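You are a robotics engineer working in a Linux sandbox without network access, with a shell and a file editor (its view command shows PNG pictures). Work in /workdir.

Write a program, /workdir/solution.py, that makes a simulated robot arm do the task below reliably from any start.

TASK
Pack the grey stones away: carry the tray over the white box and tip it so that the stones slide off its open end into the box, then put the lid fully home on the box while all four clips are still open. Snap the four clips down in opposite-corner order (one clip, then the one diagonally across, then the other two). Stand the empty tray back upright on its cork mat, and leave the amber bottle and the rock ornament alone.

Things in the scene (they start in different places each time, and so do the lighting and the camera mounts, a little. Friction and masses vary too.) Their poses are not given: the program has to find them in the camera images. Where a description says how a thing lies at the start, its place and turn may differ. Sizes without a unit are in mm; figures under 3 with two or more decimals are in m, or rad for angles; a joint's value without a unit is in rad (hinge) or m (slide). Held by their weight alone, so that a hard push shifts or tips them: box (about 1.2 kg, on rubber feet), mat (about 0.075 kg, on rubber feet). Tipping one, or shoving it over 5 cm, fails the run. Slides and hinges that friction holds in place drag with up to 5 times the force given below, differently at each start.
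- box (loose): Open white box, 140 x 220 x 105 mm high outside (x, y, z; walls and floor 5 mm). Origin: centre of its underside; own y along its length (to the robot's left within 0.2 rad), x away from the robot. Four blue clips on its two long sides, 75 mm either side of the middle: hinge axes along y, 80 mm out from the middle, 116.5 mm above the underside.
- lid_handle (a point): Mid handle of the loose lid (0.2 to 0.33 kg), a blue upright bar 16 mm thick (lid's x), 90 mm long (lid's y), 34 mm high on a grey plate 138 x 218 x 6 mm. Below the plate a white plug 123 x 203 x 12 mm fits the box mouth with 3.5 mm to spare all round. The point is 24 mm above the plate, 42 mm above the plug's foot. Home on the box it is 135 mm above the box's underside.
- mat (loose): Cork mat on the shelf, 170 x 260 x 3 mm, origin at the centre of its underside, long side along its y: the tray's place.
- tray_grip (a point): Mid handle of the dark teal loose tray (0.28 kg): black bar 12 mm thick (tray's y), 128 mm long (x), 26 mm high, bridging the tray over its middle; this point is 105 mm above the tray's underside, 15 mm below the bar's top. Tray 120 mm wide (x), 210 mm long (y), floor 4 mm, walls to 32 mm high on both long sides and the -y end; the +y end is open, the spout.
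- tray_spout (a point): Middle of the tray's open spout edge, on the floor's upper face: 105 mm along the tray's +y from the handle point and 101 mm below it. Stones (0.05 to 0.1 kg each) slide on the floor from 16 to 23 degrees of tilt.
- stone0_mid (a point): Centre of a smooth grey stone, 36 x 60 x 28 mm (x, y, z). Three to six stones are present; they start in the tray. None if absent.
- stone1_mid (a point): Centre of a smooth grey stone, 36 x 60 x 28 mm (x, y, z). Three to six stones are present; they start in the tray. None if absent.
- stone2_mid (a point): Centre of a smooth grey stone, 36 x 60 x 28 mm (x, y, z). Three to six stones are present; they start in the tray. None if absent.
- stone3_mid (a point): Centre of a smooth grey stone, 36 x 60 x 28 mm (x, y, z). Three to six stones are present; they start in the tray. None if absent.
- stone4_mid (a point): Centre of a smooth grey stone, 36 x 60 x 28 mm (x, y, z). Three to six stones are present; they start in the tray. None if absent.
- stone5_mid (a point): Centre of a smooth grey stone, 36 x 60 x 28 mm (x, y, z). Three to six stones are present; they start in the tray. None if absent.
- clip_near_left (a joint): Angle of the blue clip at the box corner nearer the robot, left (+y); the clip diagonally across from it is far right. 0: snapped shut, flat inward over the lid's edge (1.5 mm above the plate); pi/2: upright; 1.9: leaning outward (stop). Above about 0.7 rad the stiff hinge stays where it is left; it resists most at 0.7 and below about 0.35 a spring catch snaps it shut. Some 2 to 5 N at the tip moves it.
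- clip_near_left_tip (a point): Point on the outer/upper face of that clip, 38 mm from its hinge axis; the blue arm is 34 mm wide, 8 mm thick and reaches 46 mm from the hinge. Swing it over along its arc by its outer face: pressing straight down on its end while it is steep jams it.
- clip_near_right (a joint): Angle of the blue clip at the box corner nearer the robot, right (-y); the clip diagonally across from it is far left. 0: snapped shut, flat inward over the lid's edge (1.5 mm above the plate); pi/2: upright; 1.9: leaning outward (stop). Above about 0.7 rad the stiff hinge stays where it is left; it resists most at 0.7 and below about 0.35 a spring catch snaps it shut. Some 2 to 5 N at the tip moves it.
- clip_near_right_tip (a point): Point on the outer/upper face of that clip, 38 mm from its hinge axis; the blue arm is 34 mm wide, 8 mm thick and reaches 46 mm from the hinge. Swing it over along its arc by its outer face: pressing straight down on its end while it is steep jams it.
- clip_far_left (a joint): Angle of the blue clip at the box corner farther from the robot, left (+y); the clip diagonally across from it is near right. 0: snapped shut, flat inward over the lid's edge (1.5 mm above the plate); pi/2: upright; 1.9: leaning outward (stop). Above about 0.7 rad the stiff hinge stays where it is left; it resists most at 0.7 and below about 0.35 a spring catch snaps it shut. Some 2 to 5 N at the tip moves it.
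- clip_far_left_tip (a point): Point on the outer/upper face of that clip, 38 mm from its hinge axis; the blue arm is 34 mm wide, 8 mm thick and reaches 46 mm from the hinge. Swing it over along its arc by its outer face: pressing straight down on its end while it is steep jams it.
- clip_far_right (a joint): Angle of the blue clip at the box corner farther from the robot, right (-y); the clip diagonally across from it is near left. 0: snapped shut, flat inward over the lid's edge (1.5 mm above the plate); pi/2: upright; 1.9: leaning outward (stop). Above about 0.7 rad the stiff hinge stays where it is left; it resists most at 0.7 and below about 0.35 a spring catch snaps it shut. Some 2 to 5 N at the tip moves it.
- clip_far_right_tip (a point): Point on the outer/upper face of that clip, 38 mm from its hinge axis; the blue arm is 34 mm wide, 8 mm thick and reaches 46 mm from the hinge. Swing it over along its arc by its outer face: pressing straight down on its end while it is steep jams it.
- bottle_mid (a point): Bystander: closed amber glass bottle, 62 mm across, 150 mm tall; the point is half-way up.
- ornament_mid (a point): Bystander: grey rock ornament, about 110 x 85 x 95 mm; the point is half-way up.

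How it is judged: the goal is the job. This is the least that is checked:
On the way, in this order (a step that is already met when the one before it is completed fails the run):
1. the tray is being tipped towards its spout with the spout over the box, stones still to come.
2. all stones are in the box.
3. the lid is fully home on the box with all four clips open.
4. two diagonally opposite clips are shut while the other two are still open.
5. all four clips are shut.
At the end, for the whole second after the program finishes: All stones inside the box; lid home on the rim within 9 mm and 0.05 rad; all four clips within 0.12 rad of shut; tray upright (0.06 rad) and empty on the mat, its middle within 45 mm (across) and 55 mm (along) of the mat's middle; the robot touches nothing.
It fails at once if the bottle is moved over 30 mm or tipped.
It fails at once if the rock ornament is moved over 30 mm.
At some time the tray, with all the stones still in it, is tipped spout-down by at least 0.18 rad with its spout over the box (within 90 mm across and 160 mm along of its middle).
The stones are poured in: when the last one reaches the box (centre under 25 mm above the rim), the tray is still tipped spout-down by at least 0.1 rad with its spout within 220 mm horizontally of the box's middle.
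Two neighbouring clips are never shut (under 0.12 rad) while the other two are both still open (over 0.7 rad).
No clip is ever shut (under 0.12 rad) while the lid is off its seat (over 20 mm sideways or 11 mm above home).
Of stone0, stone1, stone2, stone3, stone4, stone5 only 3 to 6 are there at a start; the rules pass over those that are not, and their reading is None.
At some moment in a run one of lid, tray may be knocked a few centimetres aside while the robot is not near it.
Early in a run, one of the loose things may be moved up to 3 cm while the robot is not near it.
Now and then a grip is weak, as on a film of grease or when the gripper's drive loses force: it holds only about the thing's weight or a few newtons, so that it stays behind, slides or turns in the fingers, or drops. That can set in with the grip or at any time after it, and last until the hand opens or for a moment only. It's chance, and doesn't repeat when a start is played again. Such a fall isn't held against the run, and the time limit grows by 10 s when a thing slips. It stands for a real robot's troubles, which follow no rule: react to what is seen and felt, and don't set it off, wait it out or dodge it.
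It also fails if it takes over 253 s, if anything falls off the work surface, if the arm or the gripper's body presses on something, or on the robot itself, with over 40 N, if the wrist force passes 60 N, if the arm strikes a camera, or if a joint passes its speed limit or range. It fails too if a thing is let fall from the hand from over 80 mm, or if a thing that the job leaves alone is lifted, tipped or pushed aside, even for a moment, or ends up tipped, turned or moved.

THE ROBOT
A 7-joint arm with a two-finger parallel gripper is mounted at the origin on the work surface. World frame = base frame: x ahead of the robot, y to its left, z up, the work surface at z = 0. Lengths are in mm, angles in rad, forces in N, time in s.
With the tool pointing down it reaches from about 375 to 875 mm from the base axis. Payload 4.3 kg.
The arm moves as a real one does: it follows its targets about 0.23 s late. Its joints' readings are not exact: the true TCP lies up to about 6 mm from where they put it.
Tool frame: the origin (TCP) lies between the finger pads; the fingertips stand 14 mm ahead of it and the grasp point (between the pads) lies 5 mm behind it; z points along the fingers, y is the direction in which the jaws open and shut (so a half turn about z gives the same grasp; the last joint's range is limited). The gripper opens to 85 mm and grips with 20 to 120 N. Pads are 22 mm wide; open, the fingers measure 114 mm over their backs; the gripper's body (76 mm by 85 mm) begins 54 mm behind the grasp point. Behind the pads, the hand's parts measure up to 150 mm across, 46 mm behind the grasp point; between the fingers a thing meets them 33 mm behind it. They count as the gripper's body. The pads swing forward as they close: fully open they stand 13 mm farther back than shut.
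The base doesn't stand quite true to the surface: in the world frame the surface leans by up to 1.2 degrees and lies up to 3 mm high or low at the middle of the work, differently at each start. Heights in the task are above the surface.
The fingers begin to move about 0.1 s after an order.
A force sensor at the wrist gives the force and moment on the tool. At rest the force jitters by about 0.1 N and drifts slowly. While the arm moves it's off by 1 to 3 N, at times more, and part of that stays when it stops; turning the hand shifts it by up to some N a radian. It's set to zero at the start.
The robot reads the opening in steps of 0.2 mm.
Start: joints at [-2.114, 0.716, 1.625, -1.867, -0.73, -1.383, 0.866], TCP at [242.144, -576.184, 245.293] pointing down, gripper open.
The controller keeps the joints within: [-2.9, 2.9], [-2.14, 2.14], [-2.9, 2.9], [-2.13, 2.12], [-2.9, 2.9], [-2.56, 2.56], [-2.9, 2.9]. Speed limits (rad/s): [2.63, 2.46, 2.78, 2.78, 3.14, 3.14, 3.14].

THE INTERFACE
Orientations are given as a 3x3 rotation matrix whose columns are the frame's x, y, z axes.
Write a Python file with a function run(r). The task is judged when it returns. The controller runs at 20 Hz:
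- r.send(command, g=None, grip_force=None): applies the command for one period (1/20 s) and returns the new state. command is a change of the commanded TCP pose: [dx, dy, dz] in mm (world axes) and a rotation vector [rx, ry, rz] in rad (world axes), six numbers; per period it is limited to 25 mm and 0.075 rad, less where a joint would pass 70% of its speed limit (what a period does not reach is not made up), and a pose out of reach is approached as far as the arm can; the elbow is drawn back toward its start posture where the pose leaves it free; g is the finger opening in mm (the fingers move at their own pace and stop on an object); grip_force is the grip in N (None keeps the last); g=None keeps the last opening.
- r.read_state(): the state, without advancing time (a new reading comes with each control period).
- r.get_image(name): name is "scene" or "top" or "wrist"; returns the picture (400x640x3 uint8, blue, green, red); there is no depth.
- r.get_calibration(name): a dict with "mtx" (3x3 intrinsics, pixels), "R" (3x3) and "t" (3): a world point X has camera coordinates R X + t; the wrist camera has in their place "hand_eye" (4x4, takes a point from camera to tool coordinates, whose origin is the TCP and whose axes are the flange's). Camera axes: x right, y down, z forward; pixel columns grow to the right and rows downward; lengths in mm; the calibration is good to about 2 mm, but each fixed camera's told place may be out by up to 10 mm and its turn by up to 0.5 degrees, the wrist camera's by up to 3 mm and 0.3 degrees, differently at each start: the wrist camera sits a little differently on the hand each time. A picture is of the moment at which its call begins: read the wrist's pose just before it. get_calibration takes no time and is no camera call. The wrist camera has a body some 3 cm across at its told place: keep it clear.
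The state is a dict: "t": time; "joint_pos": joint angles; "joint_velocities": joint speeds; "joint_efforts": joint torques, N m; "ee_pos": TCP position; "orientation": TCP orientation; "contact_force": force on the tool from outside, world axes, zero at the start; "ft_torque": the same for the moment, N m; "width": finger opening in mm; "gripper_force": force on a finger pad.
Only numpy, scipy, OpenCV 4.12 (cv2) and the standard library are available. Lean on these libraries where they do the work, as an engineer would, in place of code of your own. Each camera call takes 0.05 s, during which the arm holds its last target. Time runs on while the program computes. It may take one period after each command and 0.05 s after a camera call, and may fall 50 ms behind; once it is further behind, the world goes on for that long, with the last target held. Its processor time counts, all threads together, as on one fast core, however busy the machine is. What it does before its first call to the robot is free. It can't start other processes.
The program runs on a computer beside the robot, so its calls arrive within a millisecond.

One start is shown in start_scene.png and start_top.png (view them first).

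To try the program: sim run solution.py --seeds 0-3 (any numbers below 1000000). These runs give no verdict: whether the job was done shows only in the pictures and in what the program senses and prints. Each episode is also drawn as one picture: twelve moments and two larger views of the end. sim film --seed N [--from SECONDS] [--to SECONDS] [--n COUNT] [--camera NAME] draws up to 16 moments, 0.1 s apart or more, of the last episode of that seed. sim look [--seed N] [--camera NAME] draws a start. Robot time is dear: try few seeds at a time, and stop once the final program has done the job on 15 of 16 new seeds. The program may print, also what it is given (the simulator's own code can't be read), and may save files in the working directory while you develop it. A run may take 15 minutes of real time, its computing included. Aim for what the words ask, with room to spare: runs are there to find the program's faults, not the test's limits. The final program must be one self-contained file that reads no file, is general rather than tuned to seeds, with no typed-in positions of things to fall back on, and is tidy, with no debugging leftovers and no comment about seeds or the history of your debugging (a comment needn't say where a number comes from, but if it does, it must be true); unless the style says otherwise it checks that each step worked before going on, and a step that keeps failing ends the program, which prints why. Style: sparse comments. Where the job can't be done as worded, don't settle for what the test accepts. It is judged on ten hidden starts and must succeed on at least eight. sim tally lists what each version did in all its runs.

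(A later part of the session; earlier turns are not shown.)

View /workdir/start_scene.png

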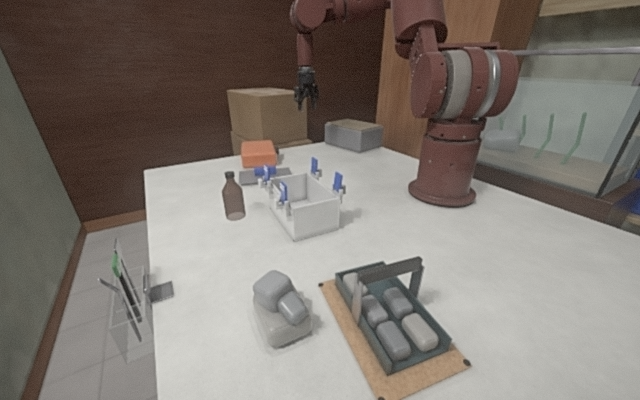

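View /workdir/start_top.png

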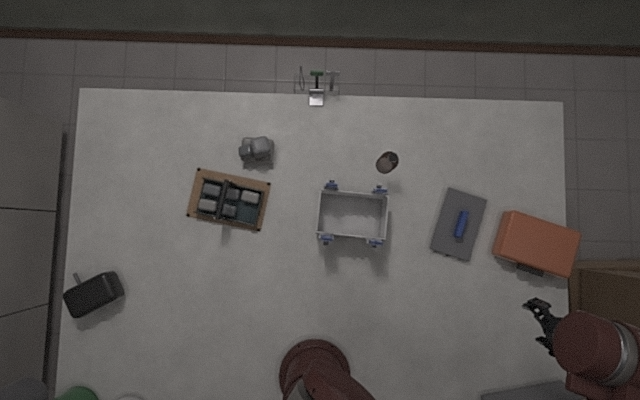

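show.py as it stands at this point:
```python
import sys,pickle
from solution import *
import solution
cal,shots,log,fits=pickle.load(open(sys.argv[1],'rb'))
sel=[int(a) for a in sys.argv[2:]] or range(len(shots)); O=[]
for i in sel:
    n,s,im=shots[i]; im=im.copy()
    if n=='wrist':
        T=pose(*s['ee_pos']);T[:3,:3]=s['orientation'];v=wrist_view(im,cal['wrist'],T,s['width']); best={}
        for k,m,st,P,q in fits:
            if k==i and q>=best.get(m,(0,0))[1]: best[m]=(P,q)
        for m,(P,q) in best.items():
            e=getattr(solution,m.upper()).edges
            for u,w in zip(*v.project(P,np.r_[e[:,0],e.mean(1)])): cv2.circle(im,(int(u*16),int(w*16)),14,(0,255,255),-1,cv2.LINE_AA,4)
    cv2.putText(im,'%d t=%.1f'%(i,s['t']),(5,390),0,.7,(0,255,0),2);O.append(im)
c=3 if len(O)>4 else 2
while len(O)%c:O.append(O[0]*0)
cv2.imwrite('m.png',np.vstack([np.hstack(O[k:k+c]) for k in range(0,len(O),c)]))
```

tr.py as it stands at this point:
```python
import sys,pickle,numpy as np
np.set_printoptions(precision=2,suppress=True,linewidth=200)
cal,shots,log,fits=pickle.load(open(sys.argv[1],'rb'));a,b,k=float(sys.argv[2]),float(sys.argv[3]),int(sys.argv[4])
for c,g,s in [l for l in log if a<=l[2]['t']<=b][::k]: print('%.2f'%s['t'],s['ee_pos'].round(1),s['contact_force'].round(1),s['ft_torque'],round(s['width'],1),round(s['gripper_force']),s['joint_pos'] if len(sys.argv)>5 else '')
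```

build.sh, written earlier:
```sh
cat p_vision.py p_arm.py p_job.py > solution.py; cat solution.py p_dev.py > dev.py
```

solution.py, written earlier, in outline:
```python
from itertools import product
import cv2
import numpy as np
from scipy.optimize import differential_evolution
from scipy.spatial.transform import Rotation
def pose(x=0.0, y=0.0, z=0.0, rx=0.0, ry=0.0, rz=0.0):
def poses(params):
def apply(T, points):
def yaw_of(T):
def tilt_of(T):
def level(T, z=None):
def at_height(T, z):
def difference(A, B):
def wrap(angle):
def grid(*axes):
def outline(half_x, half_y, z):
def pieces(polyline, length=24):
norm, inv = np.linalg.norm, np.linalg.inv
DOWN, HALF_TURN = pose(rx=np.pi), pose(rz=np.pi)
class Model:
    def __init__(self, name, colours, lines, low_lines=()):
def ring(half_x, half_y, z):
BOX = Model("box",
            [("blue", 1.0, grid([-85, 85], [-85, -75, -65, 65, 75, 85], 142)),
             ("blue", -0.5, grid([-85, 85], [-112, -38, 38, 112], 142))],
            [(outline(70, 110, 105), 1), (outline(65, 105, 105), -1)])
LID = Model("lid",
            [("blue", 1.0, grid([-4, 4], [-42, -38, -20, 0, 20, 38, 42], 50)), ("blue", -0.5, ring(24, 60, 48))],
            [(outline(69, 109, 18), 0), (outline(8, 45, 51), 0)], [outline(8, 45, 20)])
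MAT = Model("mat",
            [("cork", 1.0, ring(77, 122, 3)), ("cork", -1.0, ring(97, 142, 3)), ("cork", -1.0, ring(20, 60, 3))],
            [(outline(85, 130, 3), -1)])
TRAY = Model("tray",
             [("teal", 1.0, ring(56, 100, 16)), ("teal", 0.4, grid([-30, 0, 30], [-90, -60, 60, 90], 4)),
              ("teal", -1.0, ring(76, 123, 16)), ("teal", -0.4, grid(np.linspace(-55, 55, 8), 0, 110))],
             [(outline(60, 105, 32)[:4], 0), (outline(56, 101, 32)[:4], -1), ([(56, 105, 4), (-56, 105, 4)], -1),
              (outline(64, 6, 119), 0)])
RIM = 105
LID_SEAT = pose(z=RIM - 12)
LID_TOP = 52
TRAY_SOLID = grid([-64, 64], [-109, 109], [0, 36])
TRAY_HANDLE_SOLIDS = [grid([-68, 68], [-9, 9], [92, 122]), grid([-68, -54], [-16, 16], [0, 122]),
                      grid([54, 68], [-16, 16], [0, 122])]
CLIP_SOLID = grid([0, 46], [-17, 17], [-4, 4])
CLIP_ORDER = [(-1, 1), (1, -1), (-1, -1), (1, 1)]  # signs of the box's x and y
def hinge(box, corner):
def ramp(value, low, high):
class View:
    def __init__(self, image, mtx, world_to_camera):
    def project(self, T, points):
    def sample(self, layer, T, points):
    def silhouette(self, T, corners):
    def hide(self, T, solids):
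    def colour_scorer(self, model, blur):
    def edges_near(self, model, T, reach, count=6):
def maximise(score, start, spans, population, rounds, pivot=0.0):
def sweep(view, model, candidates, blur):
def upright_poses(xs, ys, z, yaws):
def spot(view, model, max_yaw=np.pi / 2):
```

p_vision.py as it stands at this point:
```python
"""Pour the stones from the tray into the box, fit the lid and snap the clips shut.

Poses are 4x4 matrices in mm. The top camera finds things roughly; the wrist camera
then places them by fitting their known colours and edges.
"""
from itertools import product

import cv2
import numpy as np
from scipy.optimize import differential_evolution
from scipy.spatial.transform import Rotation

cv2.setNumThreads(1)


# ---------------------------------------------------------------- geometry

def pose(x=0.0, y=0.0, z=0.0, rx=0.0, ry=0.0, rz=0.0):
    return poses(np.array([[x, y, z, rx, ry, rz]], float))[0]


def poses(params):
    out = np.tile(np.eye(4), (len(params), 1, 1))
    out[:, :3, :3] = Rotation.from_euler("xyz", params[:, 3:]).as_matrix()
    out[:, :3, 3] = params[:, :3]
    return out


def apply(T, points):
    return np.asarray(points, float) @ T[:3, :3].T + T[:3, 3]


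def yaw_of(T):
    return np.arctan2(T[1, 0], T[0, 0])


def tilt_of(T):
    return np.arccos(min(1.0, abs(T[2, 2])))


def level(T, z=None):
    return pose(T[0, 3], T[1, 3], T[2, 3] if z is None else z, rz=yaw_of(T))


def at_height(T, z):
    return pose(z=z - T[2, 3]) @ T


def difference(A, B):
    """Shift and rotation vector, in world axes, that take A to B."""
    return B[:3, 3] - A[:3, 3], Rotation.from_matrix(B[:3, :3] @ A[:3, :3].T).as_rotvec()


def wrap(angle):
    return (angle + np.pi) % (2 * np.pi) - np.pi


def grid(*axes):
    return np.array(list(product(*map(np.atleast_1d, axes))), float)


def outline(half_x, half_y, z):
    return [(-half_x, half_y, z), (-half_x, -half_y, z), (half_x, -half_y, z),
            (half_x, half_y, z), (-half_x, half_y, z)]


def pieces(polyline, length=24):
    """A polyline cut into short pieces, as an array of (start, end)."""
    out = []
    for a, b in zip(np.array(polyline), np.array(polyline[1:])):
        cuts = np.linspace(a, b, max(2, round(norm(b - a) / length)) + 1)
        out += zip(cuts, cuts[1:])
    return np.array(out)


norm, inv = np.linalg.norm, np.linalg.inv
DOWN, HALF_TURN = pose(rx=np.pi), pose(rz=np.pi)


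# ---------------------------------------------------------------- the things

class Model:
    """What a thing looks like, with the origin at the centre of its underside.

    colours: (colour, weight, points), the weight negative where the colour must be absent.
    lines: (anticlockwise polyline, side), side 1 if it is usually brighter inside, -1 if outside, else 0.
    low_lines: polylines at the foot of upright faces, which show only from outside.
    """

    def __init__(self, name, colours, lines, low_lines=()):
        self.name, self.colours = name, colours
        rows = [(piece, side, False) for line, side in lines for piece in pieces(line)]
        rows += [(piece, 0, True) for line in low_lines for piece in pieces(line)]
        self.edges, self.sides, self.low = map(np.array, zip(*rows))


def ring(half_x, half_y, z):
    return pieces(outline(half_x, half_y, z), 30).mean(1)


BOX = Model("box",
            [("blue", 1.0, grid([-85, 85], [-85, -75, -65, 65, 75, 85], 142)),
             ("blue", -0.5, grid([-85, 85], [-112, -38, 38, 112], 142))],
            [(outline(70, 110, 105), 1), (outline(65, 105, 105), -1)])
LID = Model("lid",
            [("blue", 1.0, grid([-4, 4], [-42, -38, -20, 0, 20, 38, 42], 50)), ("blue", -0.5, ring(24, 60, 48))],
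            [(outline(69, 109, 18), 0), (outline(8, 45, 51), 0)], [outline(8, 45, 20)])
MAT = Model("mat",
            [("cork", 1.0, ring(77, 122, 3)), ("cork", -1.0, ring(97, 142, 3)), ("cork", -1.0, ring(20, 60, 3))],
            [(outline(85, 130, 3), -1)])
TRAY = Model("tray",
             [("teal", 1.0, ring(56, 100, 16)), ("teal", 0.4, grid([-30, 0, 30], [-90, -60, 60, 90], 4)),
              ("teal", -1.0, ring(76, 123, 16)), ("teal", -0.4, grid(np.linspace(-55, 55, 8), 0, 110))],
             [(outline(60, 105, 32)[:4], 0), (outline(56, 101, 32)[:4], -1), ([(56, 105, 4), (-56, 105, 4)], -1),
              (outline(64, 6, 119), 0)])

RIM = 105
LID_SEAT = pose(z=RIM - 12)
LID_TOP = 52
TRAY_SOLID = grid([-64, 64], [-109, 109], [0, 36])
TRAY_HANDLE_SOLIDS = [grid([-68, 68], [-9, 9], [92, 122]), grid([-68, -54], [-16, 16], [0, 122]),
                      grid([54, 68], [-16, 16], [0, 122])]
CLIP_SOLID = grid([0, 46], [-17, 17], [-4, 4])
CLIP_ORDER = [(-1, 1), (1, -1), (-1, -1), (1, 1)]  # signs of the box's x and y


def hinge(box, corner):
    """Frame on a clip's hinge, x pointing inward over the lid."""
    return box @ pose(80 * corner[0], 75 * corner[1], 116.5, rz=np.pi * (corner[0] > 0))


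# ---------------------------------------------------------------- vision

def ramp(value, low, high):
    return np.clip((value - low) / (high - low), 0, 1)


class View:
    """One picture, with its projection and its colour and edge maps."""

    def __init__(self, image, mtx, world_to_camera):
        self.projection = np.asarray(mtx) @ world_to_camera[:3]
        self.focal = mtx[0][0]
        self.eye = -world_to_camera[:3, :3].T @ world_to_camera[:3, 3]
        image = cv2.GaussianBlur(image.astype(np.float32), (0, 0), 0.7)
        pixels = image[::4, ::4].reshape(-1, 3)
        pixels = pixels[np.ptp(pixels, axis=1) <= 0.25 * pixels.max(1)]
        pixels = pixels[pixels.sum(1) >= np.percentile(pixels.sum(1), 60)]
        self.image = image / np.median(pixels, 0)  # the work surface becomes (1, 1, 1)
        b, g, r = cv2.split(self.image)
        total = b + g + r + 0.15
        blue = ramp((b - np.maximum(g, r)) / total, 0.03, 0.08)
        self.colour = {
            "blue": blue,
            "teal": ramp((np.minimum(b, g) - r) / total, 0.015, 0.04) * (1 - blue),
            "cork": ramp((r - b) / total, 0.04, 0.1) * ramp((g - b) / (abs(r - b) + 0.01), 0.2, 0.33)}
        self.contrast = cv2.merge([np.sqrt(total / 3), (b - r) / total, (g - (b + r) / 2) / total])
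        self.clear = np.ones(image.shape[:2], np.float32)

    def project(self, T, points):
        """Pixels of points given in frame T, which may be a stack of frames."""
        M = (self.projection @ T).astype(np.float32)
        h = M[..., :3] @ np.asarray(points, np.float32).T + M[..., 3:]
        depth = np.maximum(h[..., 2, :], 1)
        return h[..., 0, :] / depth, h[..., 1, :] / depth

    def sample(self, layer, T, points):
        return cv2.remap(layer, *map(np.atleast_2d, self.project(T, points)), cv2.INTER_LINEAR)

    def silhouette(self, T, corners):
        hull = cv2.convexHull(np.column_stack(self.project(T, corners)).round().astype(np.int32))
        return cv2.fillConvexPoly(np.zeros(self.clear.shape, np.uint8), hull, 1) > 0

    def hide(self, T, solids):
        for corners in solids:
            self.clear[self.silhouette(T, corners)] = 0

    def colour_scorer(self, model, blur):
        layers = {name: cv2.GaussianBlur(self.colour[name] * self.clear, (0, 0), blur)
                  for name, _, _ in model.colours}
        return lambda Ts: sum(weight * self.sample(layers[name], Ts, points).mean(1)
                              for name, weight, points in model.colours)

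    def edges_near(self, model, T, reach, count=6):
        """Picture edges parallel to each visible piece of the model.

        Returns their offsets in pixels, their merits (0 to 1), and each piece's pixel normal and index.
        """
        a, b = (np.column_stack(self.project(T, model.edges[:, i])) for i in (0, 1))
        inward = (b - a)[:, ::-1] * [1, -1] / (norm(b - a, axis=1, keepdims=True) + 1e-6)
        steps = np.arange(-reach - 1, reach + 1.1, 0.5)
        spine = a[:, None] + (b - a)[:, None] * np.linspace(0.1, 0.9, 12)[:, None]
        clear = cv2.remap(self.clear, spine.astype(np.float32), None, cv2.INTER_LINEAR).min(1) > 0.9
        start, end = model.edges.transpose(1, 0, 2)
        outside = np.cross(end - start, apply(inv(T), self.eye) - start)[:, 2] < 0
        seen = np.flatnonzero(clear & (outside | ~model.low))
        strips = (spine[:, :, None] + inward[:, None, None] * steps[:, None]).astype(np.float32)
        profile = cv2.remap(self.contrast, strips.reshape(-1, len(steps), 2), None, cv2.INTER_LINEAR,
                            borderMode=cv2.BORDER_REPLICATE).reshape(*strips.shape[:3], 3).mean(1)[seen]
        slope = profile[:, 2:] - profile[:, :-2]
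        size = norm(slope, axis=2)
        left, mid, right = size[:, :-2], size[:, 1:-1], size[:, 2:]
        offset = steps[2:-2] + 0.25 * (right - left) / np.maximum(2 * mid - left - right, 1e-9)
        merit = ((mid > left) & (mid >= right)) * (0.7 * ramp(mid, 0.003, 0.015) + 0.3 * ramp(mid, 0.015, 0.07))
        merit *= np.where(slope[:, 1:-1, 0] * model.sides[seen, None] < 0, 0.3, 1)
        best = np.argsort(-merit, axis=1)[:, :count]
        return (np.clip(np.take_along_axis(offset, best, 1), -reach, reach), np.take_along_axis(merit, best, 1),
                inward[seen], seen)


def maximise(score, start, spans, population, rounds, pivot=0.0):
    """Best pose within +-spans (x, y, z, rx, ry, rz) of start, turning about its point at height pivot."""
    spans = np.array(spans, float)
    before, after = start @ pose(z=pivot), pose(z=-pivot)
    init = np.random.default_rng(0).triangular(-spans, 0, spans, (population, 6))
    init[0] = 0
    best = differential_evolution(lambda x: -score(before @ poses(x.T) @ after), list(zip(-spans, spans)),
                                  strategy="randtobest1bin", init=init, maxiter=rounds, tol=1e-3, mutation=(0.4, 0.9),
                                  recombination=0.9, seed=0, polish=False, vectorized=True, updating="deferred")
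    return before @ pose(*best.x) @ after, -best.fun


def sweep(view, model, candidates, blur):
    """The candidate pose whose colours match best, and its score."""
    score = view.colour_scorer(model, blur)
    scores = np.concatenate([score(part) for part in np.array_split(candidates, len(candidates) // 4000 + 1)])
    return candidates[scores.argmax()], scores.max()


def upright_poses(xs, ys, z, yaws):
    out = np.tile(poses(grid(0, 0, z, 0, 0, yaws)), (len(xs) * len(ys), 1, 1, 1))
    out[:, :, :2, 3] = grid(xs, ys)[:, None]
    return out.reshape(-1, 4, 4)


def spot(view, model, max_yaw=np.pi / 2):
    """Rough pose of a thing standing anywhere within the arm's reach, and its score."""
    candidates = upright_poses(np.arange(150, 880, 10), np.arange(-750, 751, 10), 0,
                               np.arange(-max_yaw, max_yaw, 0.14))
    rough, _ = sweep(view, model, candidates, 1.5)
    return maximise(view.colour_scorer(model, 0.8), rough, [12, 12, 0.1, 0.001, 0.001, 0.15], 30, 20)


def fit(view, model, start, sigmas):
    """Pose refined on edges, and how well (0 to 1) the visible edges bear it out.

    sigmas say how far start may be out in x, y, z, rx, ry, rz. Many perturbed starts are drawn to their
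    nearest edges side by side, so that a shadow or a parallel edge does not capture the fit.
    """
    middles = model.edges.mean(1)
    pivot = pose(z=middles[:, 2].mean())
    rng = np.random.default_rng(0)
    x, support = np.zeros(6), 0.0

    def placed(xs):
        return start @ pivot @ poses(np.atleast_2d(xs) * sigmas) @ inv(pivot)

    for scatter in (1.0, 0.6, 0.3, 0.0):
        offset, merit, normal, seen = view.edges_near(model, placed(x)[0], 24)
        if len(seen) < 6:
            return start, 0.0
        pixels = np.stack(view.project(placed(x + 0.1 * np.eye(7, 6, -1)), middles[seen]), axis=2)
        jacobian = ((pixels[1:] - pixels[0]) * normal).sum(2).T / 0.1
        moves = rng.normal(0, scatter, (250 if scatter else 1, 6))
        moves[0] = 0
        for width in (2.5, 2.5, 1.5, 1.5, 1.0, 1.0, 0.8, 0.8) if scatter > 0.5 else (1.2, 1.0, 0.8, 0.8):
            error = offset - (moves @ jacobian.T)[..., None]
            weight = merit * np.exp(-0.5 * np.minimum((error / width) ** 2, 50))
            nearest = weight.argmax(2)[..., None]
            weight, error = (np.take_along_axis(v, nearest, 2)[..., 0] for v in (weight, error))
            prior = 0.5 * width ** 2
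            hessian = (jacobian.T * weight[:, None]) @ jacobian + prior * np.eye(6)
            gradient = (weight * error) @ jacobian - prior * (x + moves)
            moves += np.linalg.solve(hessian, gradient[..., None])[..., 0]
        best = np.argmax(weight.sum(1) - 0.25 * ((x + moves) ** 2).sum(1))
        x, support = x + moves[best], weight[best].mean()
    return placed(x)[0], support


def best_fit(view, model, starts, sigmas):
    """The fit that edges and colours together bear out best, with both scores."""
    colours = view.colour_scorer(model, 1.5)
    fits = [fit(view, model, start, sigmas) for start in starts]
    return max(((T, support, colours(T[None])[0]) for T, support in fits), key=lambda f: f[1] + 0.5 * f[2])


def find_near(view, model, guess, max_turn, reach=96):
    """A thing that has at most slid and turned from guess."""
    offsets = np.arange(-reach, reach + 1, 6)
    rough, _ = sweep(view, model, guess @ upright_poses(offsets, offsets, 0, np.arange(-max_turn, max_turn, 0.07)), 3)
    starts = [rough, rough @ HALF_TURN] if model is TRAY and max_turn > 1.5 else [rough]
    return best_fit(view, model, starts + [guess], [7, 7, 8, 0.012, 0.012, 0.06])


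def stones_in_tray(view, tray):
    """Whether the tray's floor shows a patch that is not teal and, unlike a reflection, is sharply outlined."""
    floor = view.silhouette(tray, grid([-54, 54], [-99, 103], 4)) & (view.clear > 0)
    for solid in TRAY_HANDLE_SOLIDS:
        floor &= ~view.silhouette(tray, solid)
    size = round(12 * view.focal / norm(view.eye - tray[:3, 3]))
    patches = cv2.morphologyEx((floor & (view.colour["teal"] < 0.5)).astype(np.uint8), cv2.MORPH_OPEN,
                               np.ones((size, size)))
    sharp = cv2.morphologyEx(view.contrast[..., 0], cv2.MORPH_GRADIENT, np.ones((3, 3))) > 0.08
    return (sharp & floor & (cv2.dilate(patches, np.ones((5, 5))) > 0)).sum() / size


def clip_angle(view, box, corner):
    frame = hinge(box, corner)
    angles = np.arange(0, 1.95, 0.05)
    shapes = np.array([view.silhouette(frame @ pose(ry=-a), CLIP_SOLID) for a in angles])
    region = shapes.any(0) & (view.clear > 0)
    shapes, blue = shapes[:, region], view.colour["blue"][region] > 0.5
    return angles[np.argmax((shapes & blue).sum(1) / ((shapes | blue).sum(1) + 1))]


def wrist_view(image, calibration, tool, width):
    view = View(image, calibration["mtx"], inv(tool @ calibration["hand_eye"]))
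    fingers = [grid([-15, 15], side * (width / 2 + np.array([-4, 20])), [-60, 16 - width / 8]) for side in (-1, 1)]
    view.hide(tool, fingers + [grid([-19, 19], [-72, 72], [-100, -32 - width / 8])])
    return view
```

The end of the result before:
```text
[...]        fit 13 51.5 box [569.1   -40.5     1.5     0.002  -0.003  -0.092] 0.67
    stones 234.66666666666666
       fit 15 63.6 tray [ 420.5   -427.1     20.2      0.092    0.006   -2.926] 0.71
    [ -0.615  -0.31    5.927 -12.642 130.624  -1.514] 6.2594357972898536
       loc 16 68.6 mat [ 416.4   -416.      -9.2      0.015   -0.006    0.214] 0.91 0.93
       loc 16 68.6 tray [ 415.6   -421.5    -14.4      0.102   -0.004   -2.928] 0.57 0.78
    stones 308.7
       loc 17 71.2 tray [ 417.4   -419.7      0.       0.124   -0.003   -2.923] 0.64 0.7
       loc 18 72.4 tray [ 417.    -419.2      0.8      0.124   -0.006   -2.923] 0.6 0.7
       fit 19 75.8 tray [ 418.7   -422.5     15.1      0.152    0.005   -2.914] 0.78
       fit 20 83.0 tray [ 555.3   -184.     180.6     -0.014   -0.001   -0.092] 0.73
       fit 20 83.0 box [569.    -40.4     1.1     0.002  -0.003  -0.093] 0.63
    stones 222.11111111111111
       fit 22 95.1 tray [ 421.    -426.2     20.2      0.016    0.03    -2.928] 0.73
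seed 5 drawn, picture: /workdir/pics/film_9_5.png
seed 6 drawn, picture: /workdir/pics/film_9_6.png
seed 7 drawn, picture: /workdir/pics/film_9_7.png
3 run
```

```bash
cd /workdir; python3 show.py d/r_13961.pkl 2 3 5 7 9 17; cp m.png a.png; python3 show.py d/r_19444.pkl 0 1 2 8 10 11; cp m.png b.png;  python3 show.py d/r_5057.pkl 2 9 12 18 19 20; python3 -c "
import cv2,numpy as np
cv2.imwrite('m.png',np.vstack([cv2.imread(f) for f in ('a.png','b.png','m.png')]))"; python3 tr.py d/r_5057.pkl 46.6 49.4 1;python3 tr.py d/r_13961.pkl 95.4 98 2
```

View /workdir/m.png

```text
46.64 [ 399.5 -241.1   48. ] [-0.9  0.   0.1] [ 0.02  0.01 -0.02] 44.9 0 
46.69 [ 399.6 -241.1   47.3] [-0.8  0.2 -0.3] [ 0.    0.   -0.02] 44.9 0 
46.74 [ 399.8 -241.1   47.1] [-0.8 -0.4 -0.1] [ 0.02  0.01 -0.02] 44.9 0 
46.79 [ 400.  -241.2   47.1] [-0.5 -0.4  0.1] [ 0.    0.   -0.03] 44.9 0 
46.84 [ 400.2 -241.4   47.1] [-0.4 -0.2  0.1] [ 0.01  0.01 -0.03] 44.9 0 
46.89 [ 400.3 -241.5   47.1] [-0.3 -0.4 -0.2] [ 0.02  0.01 -0.01] 44.9 0 
46.94 [ 400.2 -241.7   47.1] [-0.5 -0.3 -0.4] [ 0.01  0.01 -0.02] 44.9 0 
46.99 [ 400.1 -241.9   47.1] [-0.5 -0.4  0.2] [ 0.    0.01 -0.02] 44.9 0 
47.04 [ 400.1 -242.    47.2] [-0.6 -0.5 -0.3] [ 0.    0.02 -0.03] 44.9 0 
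47.09 [ 400.1 -242.    47.2] [-0.5 -0.2 -0.3] [ 0.02  0.01 -0.02] 44.9 0 
47.14 [ 400.1 -241.9   47.1] [-0.5 -0.3 -0.1] [ 0.01  0.01 -0.02] 44.9 0 
47.19 [ 400.1 -241.7   47. ] [-0.7 -0.6 -0.5] [ 0.01  0.01 -0.02] 44.9 0 
47.24 [ 400.1 -241.6   46.9] [-0.4 -0.4 -0.1] [ 0.01  0.01 -0.02] 44.9 0 
47.29 [ 400.1 -241.5   46.7] [-0.6 -0.5 -0.7] [ 0.01  0.01 -0.01] 39.1 0 
47.34 [ 400.  -241.4   46.6] [-0.4 -0.2 -0.1] [ 0.01  0.01 -0.02] 31.7 0 
47.39 [ 400.  -241.4   46.5] [-0.7 -0.  -0.3] [ 0.01  0.   -0.02] 24.3 0 
47.44 [ 400.  -241.3   46.5] [-0.4 -0.3 -0.2] [ 0.    0.   -0.02] 16.7 0 
47.49 [ 400.  -241.4   46.5] [-3.9  1.9 11.8] [ 0.64  0.86 -0.02] 15.7 22 
47.54 [ 400.3 -241.5   46.6] [-1.7  0.9  2.9] [ 0.42  0.43 -0.01] 15.7 21 
47.59 [ 400.4 -241.6   46.6] [-1.5  0.4  2.5] [ 0.4   0.43 -0.  ] 15.7 21 
47.64 [ 400.5 -241.6   46.6] [-1.2  0.6  1.8] [ 0.38  0.35 -0.01] 15.7 21 
47.69 [ 400.5 -241.6   46.6] [-1.4  0.4  1.7] [ 0.37  0.35 -0.01] 15.7 21 
47.74 [ 400.5 -241.6   46.6] [-1.3  0.5  1.8] [ 0.37  0.36 -0.02] 15.7 21 
47.79 [ 400.5 -241.6   46.6] [-1.   0.3  0.7] [ 0.3   0.25 -0.01] 15.9 14 
47.84 [ 400.5 -241.6   46.6] [-1.   0.5  0.5] [ 0.3   0.24 -0.  ] 15.9 14 
47.89 [ 400.5 -241.6   46.6] [-0.8 -1.   1.3] [0.05 0.21 0.  ] 15.9 14 
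47.94 [ 400.5 -241.5   46.6] [-0.  -1.1  1.6] [-0.    0.05  0.01] 15.9 13 
47.99 [ 400.5 -241.4   46.7] [-1.2 -0.7  0.3] [0.1  0.26 0.01] 15.9 12 
48.04 [ 400.6 -241.4   47. ] [-0.4 -0.1 -0.9] [0.19 0.14 0.  ] 15.9 10 
48.09 [ 400.2 -241.5   48. ] [-0.2  1.  -0.5] [ 0.03 -0.01 -0.01] 15.9 8 
48.14 [ 399.8 -241.7   49.5] [-1.   0.5 -0.2] [ 0.07  0.04 -0.04] 15.9 9 
48.19 [ 399.8 -241.6   51.5] [-1.3  0.1 -0.8] [ 0.13  0.1  -0.02] 15.7 13 
48.24 [ 400.3 -241.5   53.6] [-2.3  0.1 -0.8] [ 0.14  0.12 -0.03] 15.7 13 
48.29 [ 401.  -241.3   55.7] [-1.6  0.  -0.9] [ 0.09  0.08 -0.03] 15.7 13 
48.34 [ 401.5 -241.3   57.6] [-1.3  0.  -1.4] [ 0.04  0.04 -0.03] 15.7 13 
48.39 [ 401.7 -241.3   59.2] [-0.5  0.8 -0.4] [ 0.15  0.08 -0.03] 15.7 13 
48.44 [ 401.6 -241.5   60.4] [-0.6  0.7 -0.9] [ 0.14  0.07 -0.01] 15.5 13 
48.49 [ 401.5 -241.7   61.2] [-0.6  0.6 -0.8] [ 0.14  0.03 -0.01] 15.5 13 
48.54 [ 401.2 -241.9   61.6] [-0.2  0.6 -0.4] [ 0.1  -0.03 -0.01] 15.5 13 
48.59 [ 400.9 -242.1   61.7] [-0.   0.2 -0.6] [ 0.08 -0.07 -0.02] 15.5 13 
48.64 [ 400.7 -242.1   61.7] [-0.   0.3 -0.8] [ 0.05 -0.07 -0.02] 15.5 13 
48.69 [ 400.6 -242.1   61.7] [-0.3  0.1 -0.4] [ 0.03 -0.09 -0.02] 15.5 13 
48.74 [ 400.5 -242.1   61.7] [-0.2  0.1  0.1] [-0.   -0.1  -0.02] 15.5 13 
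48.84 [ 400.4 -242.    61.7] [-1.  -0.8  1.1] [-0.15  0.03 -0.03] 15.5 14 
48.89 [ 400.4 -241.8   61.7] [-0.6 -1.2  1.1] [-0.16  0.03 -0.02] 15.5 14 
48.94 [ 400.4 -241.6   61.7] [-0.3 -0.5 -1.3] [-0.02 -0.06 -0.03] 15.5 13 
48.99 [ 399.9 -241.3   62.1] [ 0.2 -0.4 -1.5] [-0.02 -0.07 -0.01] 15.5 13 
49.04 [ 399.1 -240.9   63.6] [-0.3  0.1 -2.1] [-0.02 -0.05 -0.01] 15.5 13 
49.09 [ 398.3 -240.5   66.9] [-0.5  0.1 -2.3] [-0.02 -0.04 -0.02] 15.2 13 
49.14 [ 397.9 -240.2   72.4] [-1.  -0.4 -1.7] [ 0.01  0.02 -0.03] 9.9 0 
49.19 [ 398.  -240.1   80. ] [ 0.4 -0.3 -0.6] [ 0.    0.01 -0.02] 1.9 0 
49.24 [ 398.4 -240.1   89.5] [ 0.2  0.4 -1.3] [ 0.02  0.01 -0.02] 0.0 0 
49.29 [ 399.  -240.2  100.3] [0.3 0.1 0.4] [ 0.02  0.   -0.01] 0.0 0 
49.34 [ 400.1 -240.6  111.3] [ 0.5 -0.8  1. ] [ 0.03  0.03 -0.02] 0.0 0 
49.39 [ 401.8 -241.3  120.6] [1.5 0.9 1.3] [ 0.01  0.02 -0.03] 0.0 0 
95.42 [ 417.2 -422.1  119.9] [ 0.1 -0.4 -7.3] [0.08 0.06 0.01] 10.5 88 
95.52 [ 417.3 -422.3  118.1] [ 0.1 -0.5 -8. ] [0.05 0.06 0.03] 10.5 88 
95.62 [ 416.9 -422.1  115. ] [-0.4  0.2 -7.3] [ 0.07  0.07 -0.01] 10.5 88 
95.72 [ 416.7 -421.8  111.5] [-0.7  0.2 -7.9] [0.09 0.08 0.01] 10.5 88 
95.82 [ 416.7 -421.8  108.2] [ 0.2  0.1 -8.7] [0.07 0.06 0.  ] 10.5 88 
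95.92 [ 416.8 -421.9  105.3] [-0.4  0.1 -7.9] [0.06 0.06 0.  ] 10.5 88 
96.02 [ 417.2 -422.   103.1] [ 3.8  4.3 12.6] [ 0.81 -0.28 -0.05] 10.5 92 
96.12 [ 418.5 -421.8  102.3] [ 4.1  5.1 16.8] [ 1.37 -0.18 -0.06] 10.5 92 
96.22 [ 418.7 -421.9  102.2] [-5.2 12.5 45.2] [2.71 1.4  0.  ] 10.5 97 
96.32 [ 418.7 -421.9  102.1] [-4.6 14.2 48.3] [3.01 1.36 0.03] 10.5 97 
96.42 [ 418.7 -421.9  102.1] [-5.4 14.9 48.8] [3.18 1.46 0.03] 10.5 97 
96.52 [ 418.7 -421.9  102.1] [-5.6 15.5 49.5] [3.26 1.48 0.02] 10.5 97 
96.62 [ 418.7 -421.9  102.1] [-5.4 15.4 50.1] [3.29 1.5  0.02] 10.5 97 
96.72 [ 418.7 -421.9  102.1] [-5.5 15.6 50.2] [3.3  1.5  0.02] 10.5 97 
96.82 [ 418.7 -421.9  102.1] [-5.4 16.  50.8] [3.39 1.45 0.02] 10.5 97 
96.92 [ 418.6 -421.9  102.1] [-3.9 18.5 54.9] [3.85 1.15 0.02] 10.5 98
```

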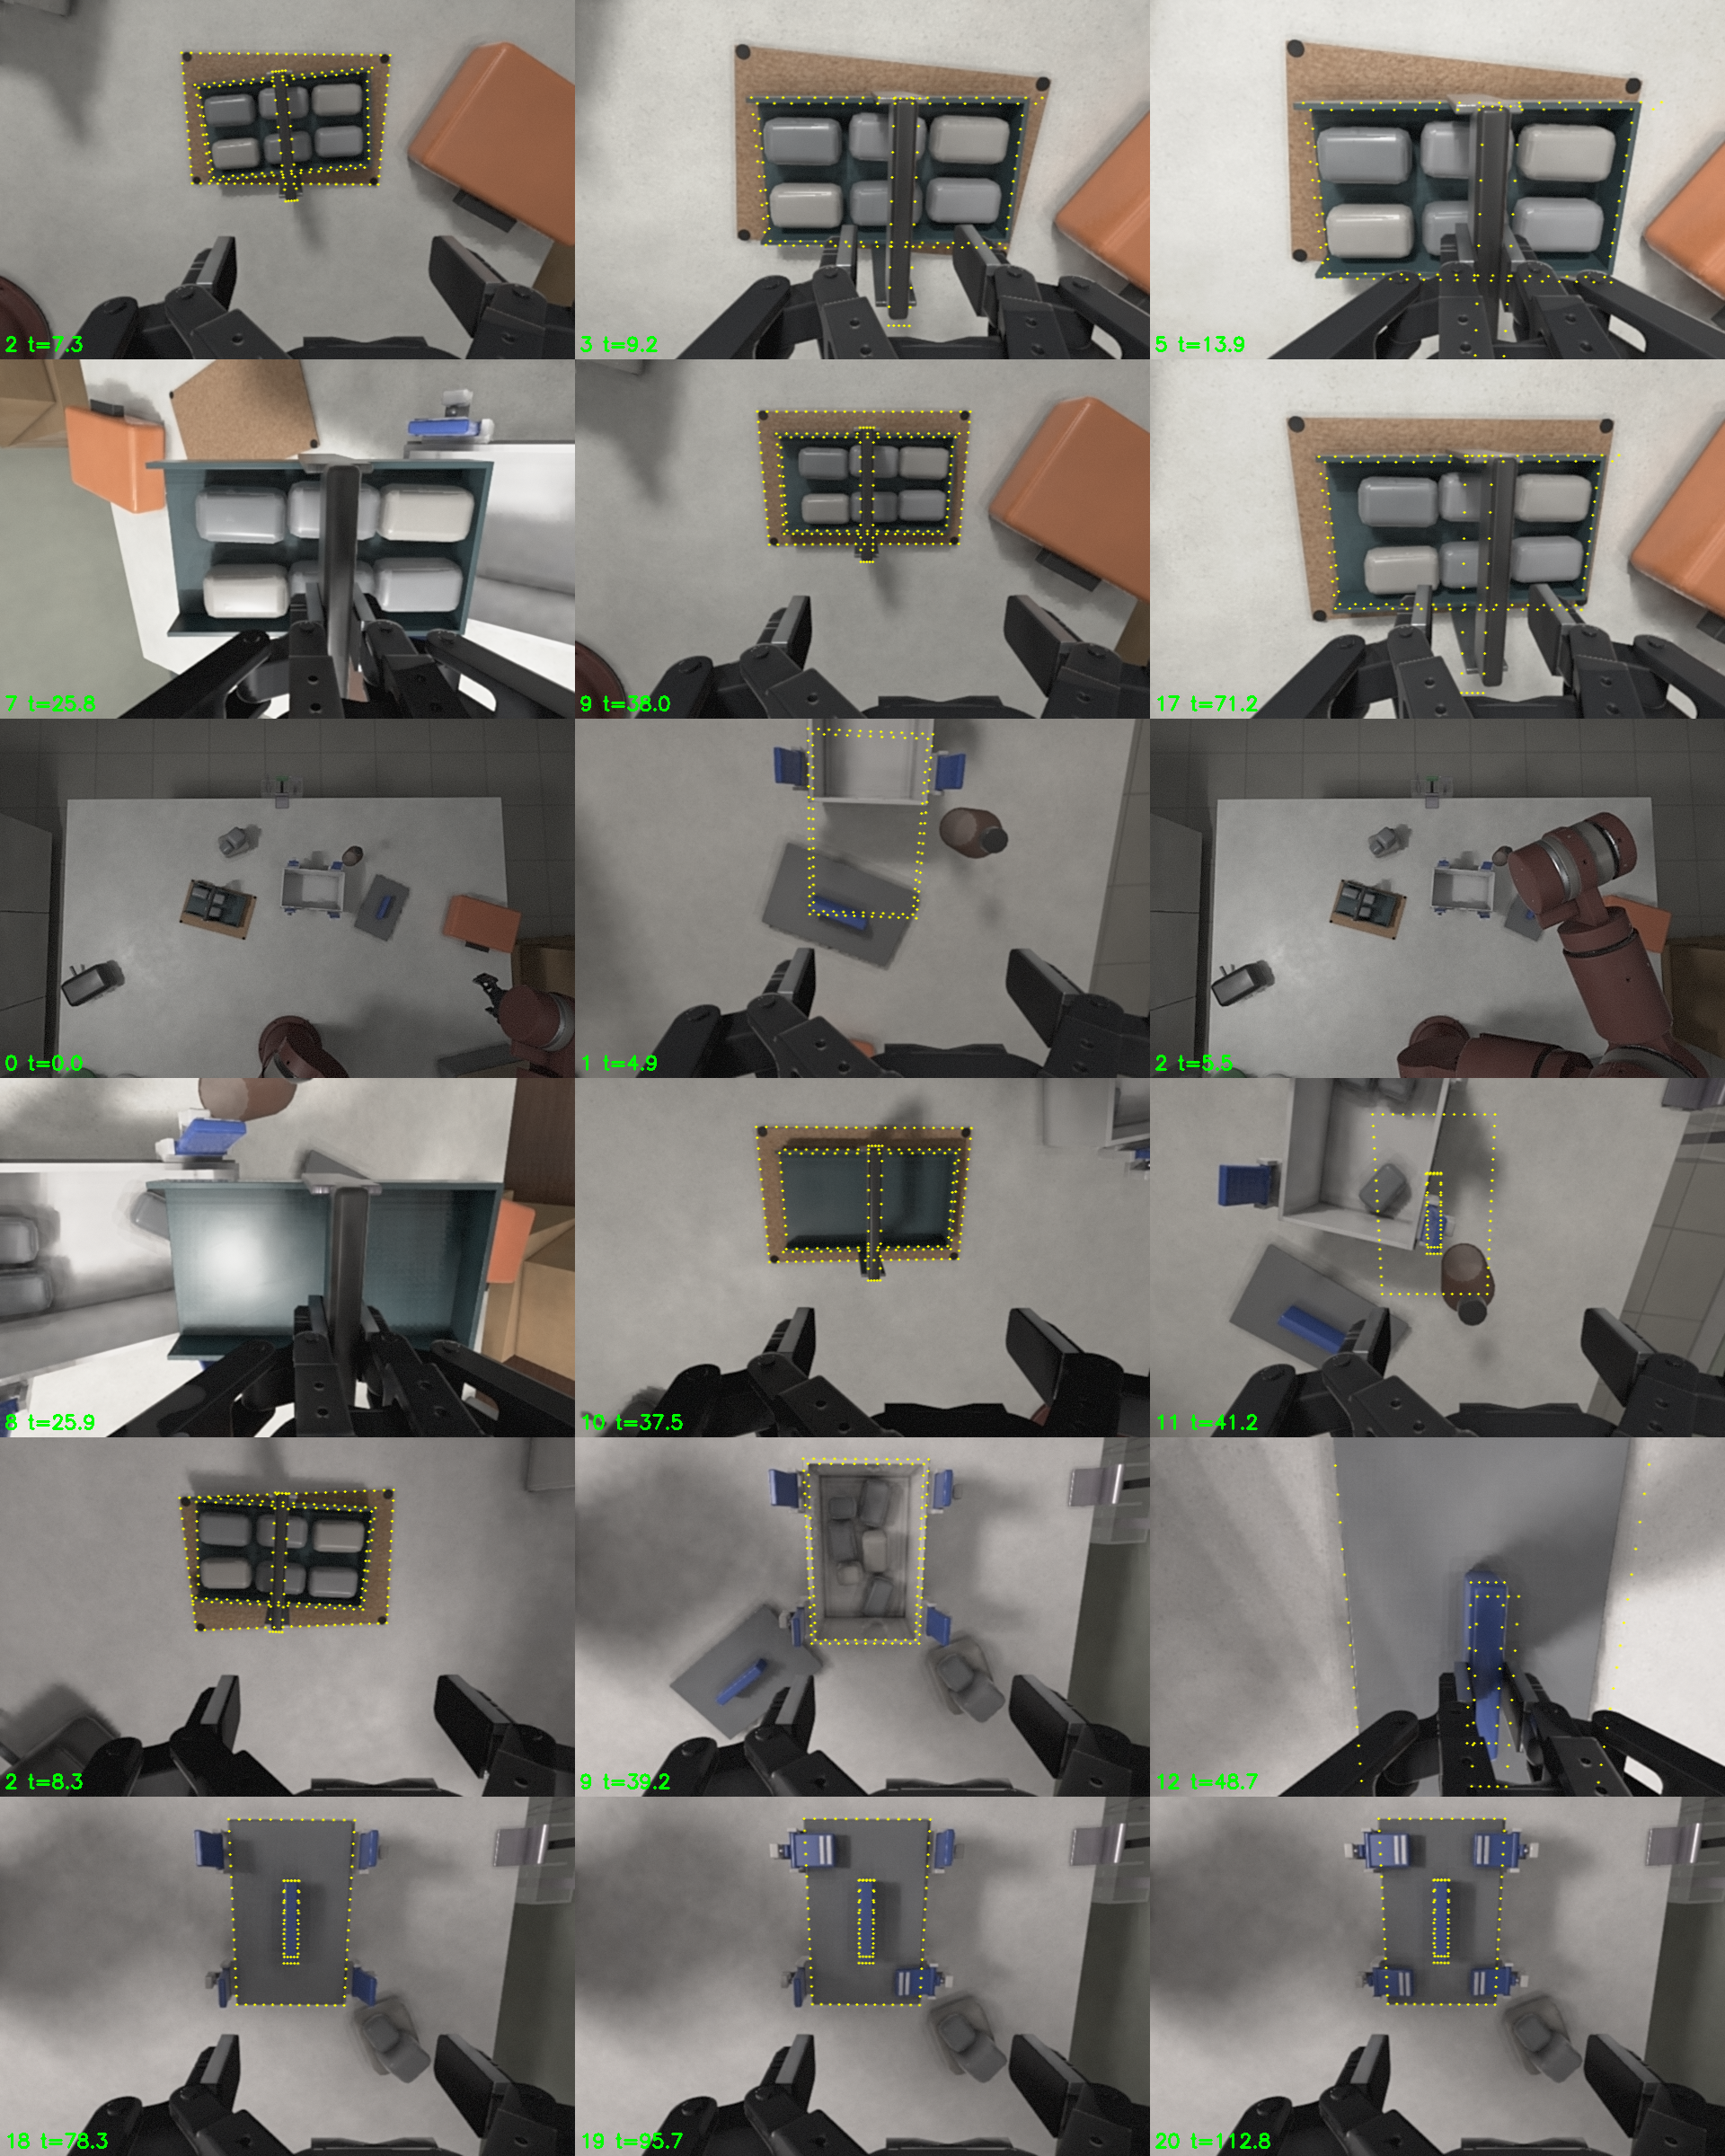

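```bash
cd /workdir; mkdir -p old; cp d/r_*.pkl old/; python3 - <<'E'
s=open('p_vision.py').read()
s=s.replace('''("teal", -0.4, grid(np.linspace(-55, 55, 8), 0, 110))],''','''("teal", -0.4, grid(np.linspace(-55, 55, 8), 0, 110)),
              ("teal", 0.4, grid(np.linspace(-45, 45, 7), -102, 31)),
              ("teal", -0.4, grid(np.linspace(-45, 45, 7), 103, 31))],''')
s=s.replace('''        best = np.argmax(weight.sum(1) - 0.25 * ((x + moves) ** 2).sum(1))
        x, support = x + moves[best], weight[best].mean()
''','''        supports = (weight.sum(1) - 0.4 * ((x + moves) ** 2).sum(1)) / len(seen)
        x, support = x + moves[supports.argmax()], supports.max()
''')
s=s.replace('''(floor & (view.colour["teal"] < 0.5)).astype(np.uint8), cv2.MORPH_OPEN,
                               np.ones((size, size)))''','''(floor & grey).astype(np.uint8), cv2.MORPH_OPEN, np.ones((size, size)))''')
s=s.replace('''    patches = cv2''','''    grey = (view.colour["teal"] < 0.5) & (view.image[..., 2] > 0.3)
    patches = cv2''')
s=s.replace("CLIP_SOLID = grid([0, 46]","CLIP_SOLID = grid([-5, 46]")
s=s.replace('''    shapes, blue = shapes[:, region], view.colour["blue"][region] > 0.5
''','''    blue = cv2.morphologyEx(view.colour["blue"], cv2.MORPH_CLOSE, np.ones((7, 7)))  # fills the white stripes
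    shapes, blue = shapes[:, region], blue[region] > 0.3
''')
open('p_vision.py','w').write(s)
E
sh build.sh; cat > lib.py <<'E'
import pickle,time,glob,sys
from solution import *
import solution
np.set_printoptions(precision=3,suppress=True,linewidth=200,legacy='1.25')
def par(T): return np.r_[T[:3,3].round(1),Rotation.from_matrix(T[:3,:3]).as_euler('xyz')]
def tool(s):
    T=pose(*s['ee_pos']);T[:3,:3]=s['orientation'];return T
def mk(cal,shot):
    n,s,im=shot
    return wrist_view(im,cal[n],tool(s),s['width']) if n=='wrist' else View(im,cal[n]['mtx'],np.c_[cal[n]['R'],cal[n]['t']])
def draw(im,v,m,P,col=(0,255,255)):
    for u,w in zip(*v.project(P,np.r_[m.edges[:,0],m.edges.mean(1)])): cv2.circle(im,(int(u*16),int(w*16)),14,col,-1,cv2.LINE_AA,4)
E
cat > t3.py <<'E'
from lib import *
for f in sorted(glob.glob('old/r_*.pkl')):
    try: cal,shots,log,fits=pickle.load(open(f,'rb'))
    except Exception: continue
    print(f, 'peak',max((norm(l[2]['contact_force']),l[2]['t']) for l in log));done=set()
    for k,m,st,P,q in fits[::-1]:
        if m=='box':box=P
    for k,m,st,P,q in fits:
        if m=='lid' and k>=18 and k not in done: done.add(k);print([round(clip_angle(mk(cal,shots[k]),box,c),2) for c in CLIP_ORDER])
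        if m=='mat':mat=P
        if m!='tray' or k in done or k>12:continue
        done.add(k);v=mk(cal,shots[k]);s=shots[k][1]
        if abs(yaw_of(P))>1.5:P=P@HALF_TURN
        if s['width']<20: P=tool(s)@DOWN@pose(z=-100);sig=[3,2,3,.004,.01,.005]
        else: P=mat@level(inv(mat)@P,4);sig=[7,7,4,.006,.006,.06]
        R=[best_fit(v,TRAY,[A],sig) for A in (P,P@HALF_TURN)]
        print(k,round(s['width']),[np.round(r[1:],2) for r in R],'margin %.2f'%(R[0][1]-R[1][1]+.5*(R[0][2]-R[1][2])),par(R[0][0]),stones_in_tray(v,R[0][0]))
E
python3 t3.py
```

```text
old/r_13961.pkl peak (58.07289519860159, 96.9167)
2 85 [array([0.72, 1.07]), array([0.65, 0.8 ])] margin 0.21 [ 414.9   -417.1     -5.3      0.01    -0.008    0.312] 366.1
3 45 [array([0.78, 0.93]), array([0.62, 0.65])] margin 0.31 [ 416.5   -416.7     -3.2      0.01    -0.011    0.312] 234.33333333333334
4 45 [array([0.79, 0.97]), array([0.63, 0.69])] margin 0.30 [ 416.3   -416.6     -3.5      0.008   -0.01     0.313] 233.86666666666667
5 11 [array([0.74, 0.74]), array([0.63, 0.55])] margin 0.21 [ 417.    -417.9     11.7     -0.036   -0.009    0.317] 159.33333333333334
6 11 [array([0.69, 0.7 ]), array([0.57, 0.51])] margin 0.21 [ 554.7   -193.3    175.9      0.032    0.001    3.049] 107.66666666666667
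8 11 [array([0.74, 0.77]), array([0.59, 0.72])] margin 0.17 [ 417.5   -418.3     16.4     -0.027   -0.002    0.212] 133.44444444444446
9 85 [array([0.73, 1.05]), array([0.63, 0.75])] margin 0.26 [ 415.5   -417.6     -5.6      0.011   -0.007    0.212] 290.5
10 45 [array([0.76, 0.97]), array([0.61, 0.38])] margin 0.45 [ 417.4   -417.2     -3.5      0.013   -0.01     0.213] 184.33333333333334
11 45 [array([0.78, 1.01]), array([0.63, 0.41])] margin 0.45 [ 417.1   -417.2     -3.8      0.01    -0.009    0.213] 175.8
12 11 [array([0.73, 0.78]), array([0.53, 0.71])] margin 0.23 [ 418.3   -420.6     10.2     -0.035   -0.009    0.218] 136.88888888888889
old/r_17883.pkl peak (63.55446056885404, 42.5)
2 85 [array([0.67, 1.16]), array([0.58, 0.7 ])] margin 0.33 [ 420.8   -238.8     -3.8      0.018   -0.011   -0.232] 114.5
3 11 [array([0.75, 0.97]), array([0.51, 0.35])] margin 0.55 [ 421.5   -238.8     11.5      0.018   -0.015   -0.233] 58.333333333333336
4 11 [array([0.81, 1.03]), array([0.52, 0.5 ])] margin 0.56 [596.9   -47.8   180.5     0.001  -0.009   0.051] 78.11111111111111
6 11 [array([0.81, 1.21]), array([0.49, 0.62])] margin 0.61 [597.    -39.    178.4    -0.564  -0.01    0.052] 0.0
7 11 [array([0.78, 1.13]), array([0.6 , 0.75])] margin 0.37 [ 418.    -245.6     30.5      0.008   -0.013   -0.188] 0.0
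8 85 [array([0.62, 1.2 ]), array([0.51, 0.55])] margin 0.43 [ 396.4   -183.4     -3.6      0.016   -0.007   -0.211] 0.0
old/r_19444.pkl peak (32.99125252030784, 15.5)
4 85 [array([0.76, 1.31]), array([0.64, 0.85])] margin 0.35 [530.7   274.8     3.2     0.012   0.005  -0.278] 116.6
5 45 [array([0.69, 0.96]), array([0.5 , 0.77])] margin 0.29 [531.1   276.      5.      0.011   0.003  -0.277] 62.666666666666664
6 11 [array([0.69, 0.87]), array([0.46, 0.22])] margin 0.55 [530.6   275.4    20.2     0.016   0.004  -0.28 ] 58.44444444444444
7 11 [array([0.74, 1.03]), array([0.45, 0.41])] margin 0.60 [ 567.8   -226.5    174.2      0.006   -0.004   -0.068] 54.27777777777778
9 11 [array([0.65, 0.91]), array([0.47, 0.34])] margin 0.46 [514.5   266.9    28.2     0.01    0.004  -0.257] 12.722222222222221
10 85 [array([0.75, 1.38]), array([0.64, 0.92])] margin 0.34 [514.5   265.7     4.2     0.014   0.016  -0.254] 5.0
old/r_5057.pkl peak (17.314061207673355, 61.05)
2 85 [array([0.66, 1.01]), array([0.56, 0.78])] margin 0.21 [504.7   366.2     7.3    -0.005   0.012  -0.174] 321.0
3 45 [array([0.73, 0.82]), array([0.6 , 0.58])] margin 0.25 [505.6   366.9     9.5     0.004   0.012  -0.174] 168.86666666666667
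4 11 [array([0.8 , 0.68]), array([0.55, 0.26])] margin 0.45 [506.4   367.4    26.4    -0.014   0.013  -0.17 ] 116.22222222222223
5 11 [array([0.76, 0.7 ]), array([0.46, 0.29])] margin 0.51 [ 602.4   -199.1    183.9     -0.012    0.005   -0.029] 79.44444444444444
7 11 [array([0.74, 1.11]), array([0.54, 0.49])] margin 0.52 [490.5   357.3    32.5    -0.01    0.007  -0.083] 0.0
8 85 [array([0.65, 1.43]), array([0.56, 1.11])] margin 0.25 [489.9   356.1     8.5    -0.006   0.013  -0.084] 0.0
[1.8, 1.75, 1.5, 1.55]
[0.15, 0.1, 1.5, 1.55]
[0.3, 0.1, 0.2, 0.0]
```

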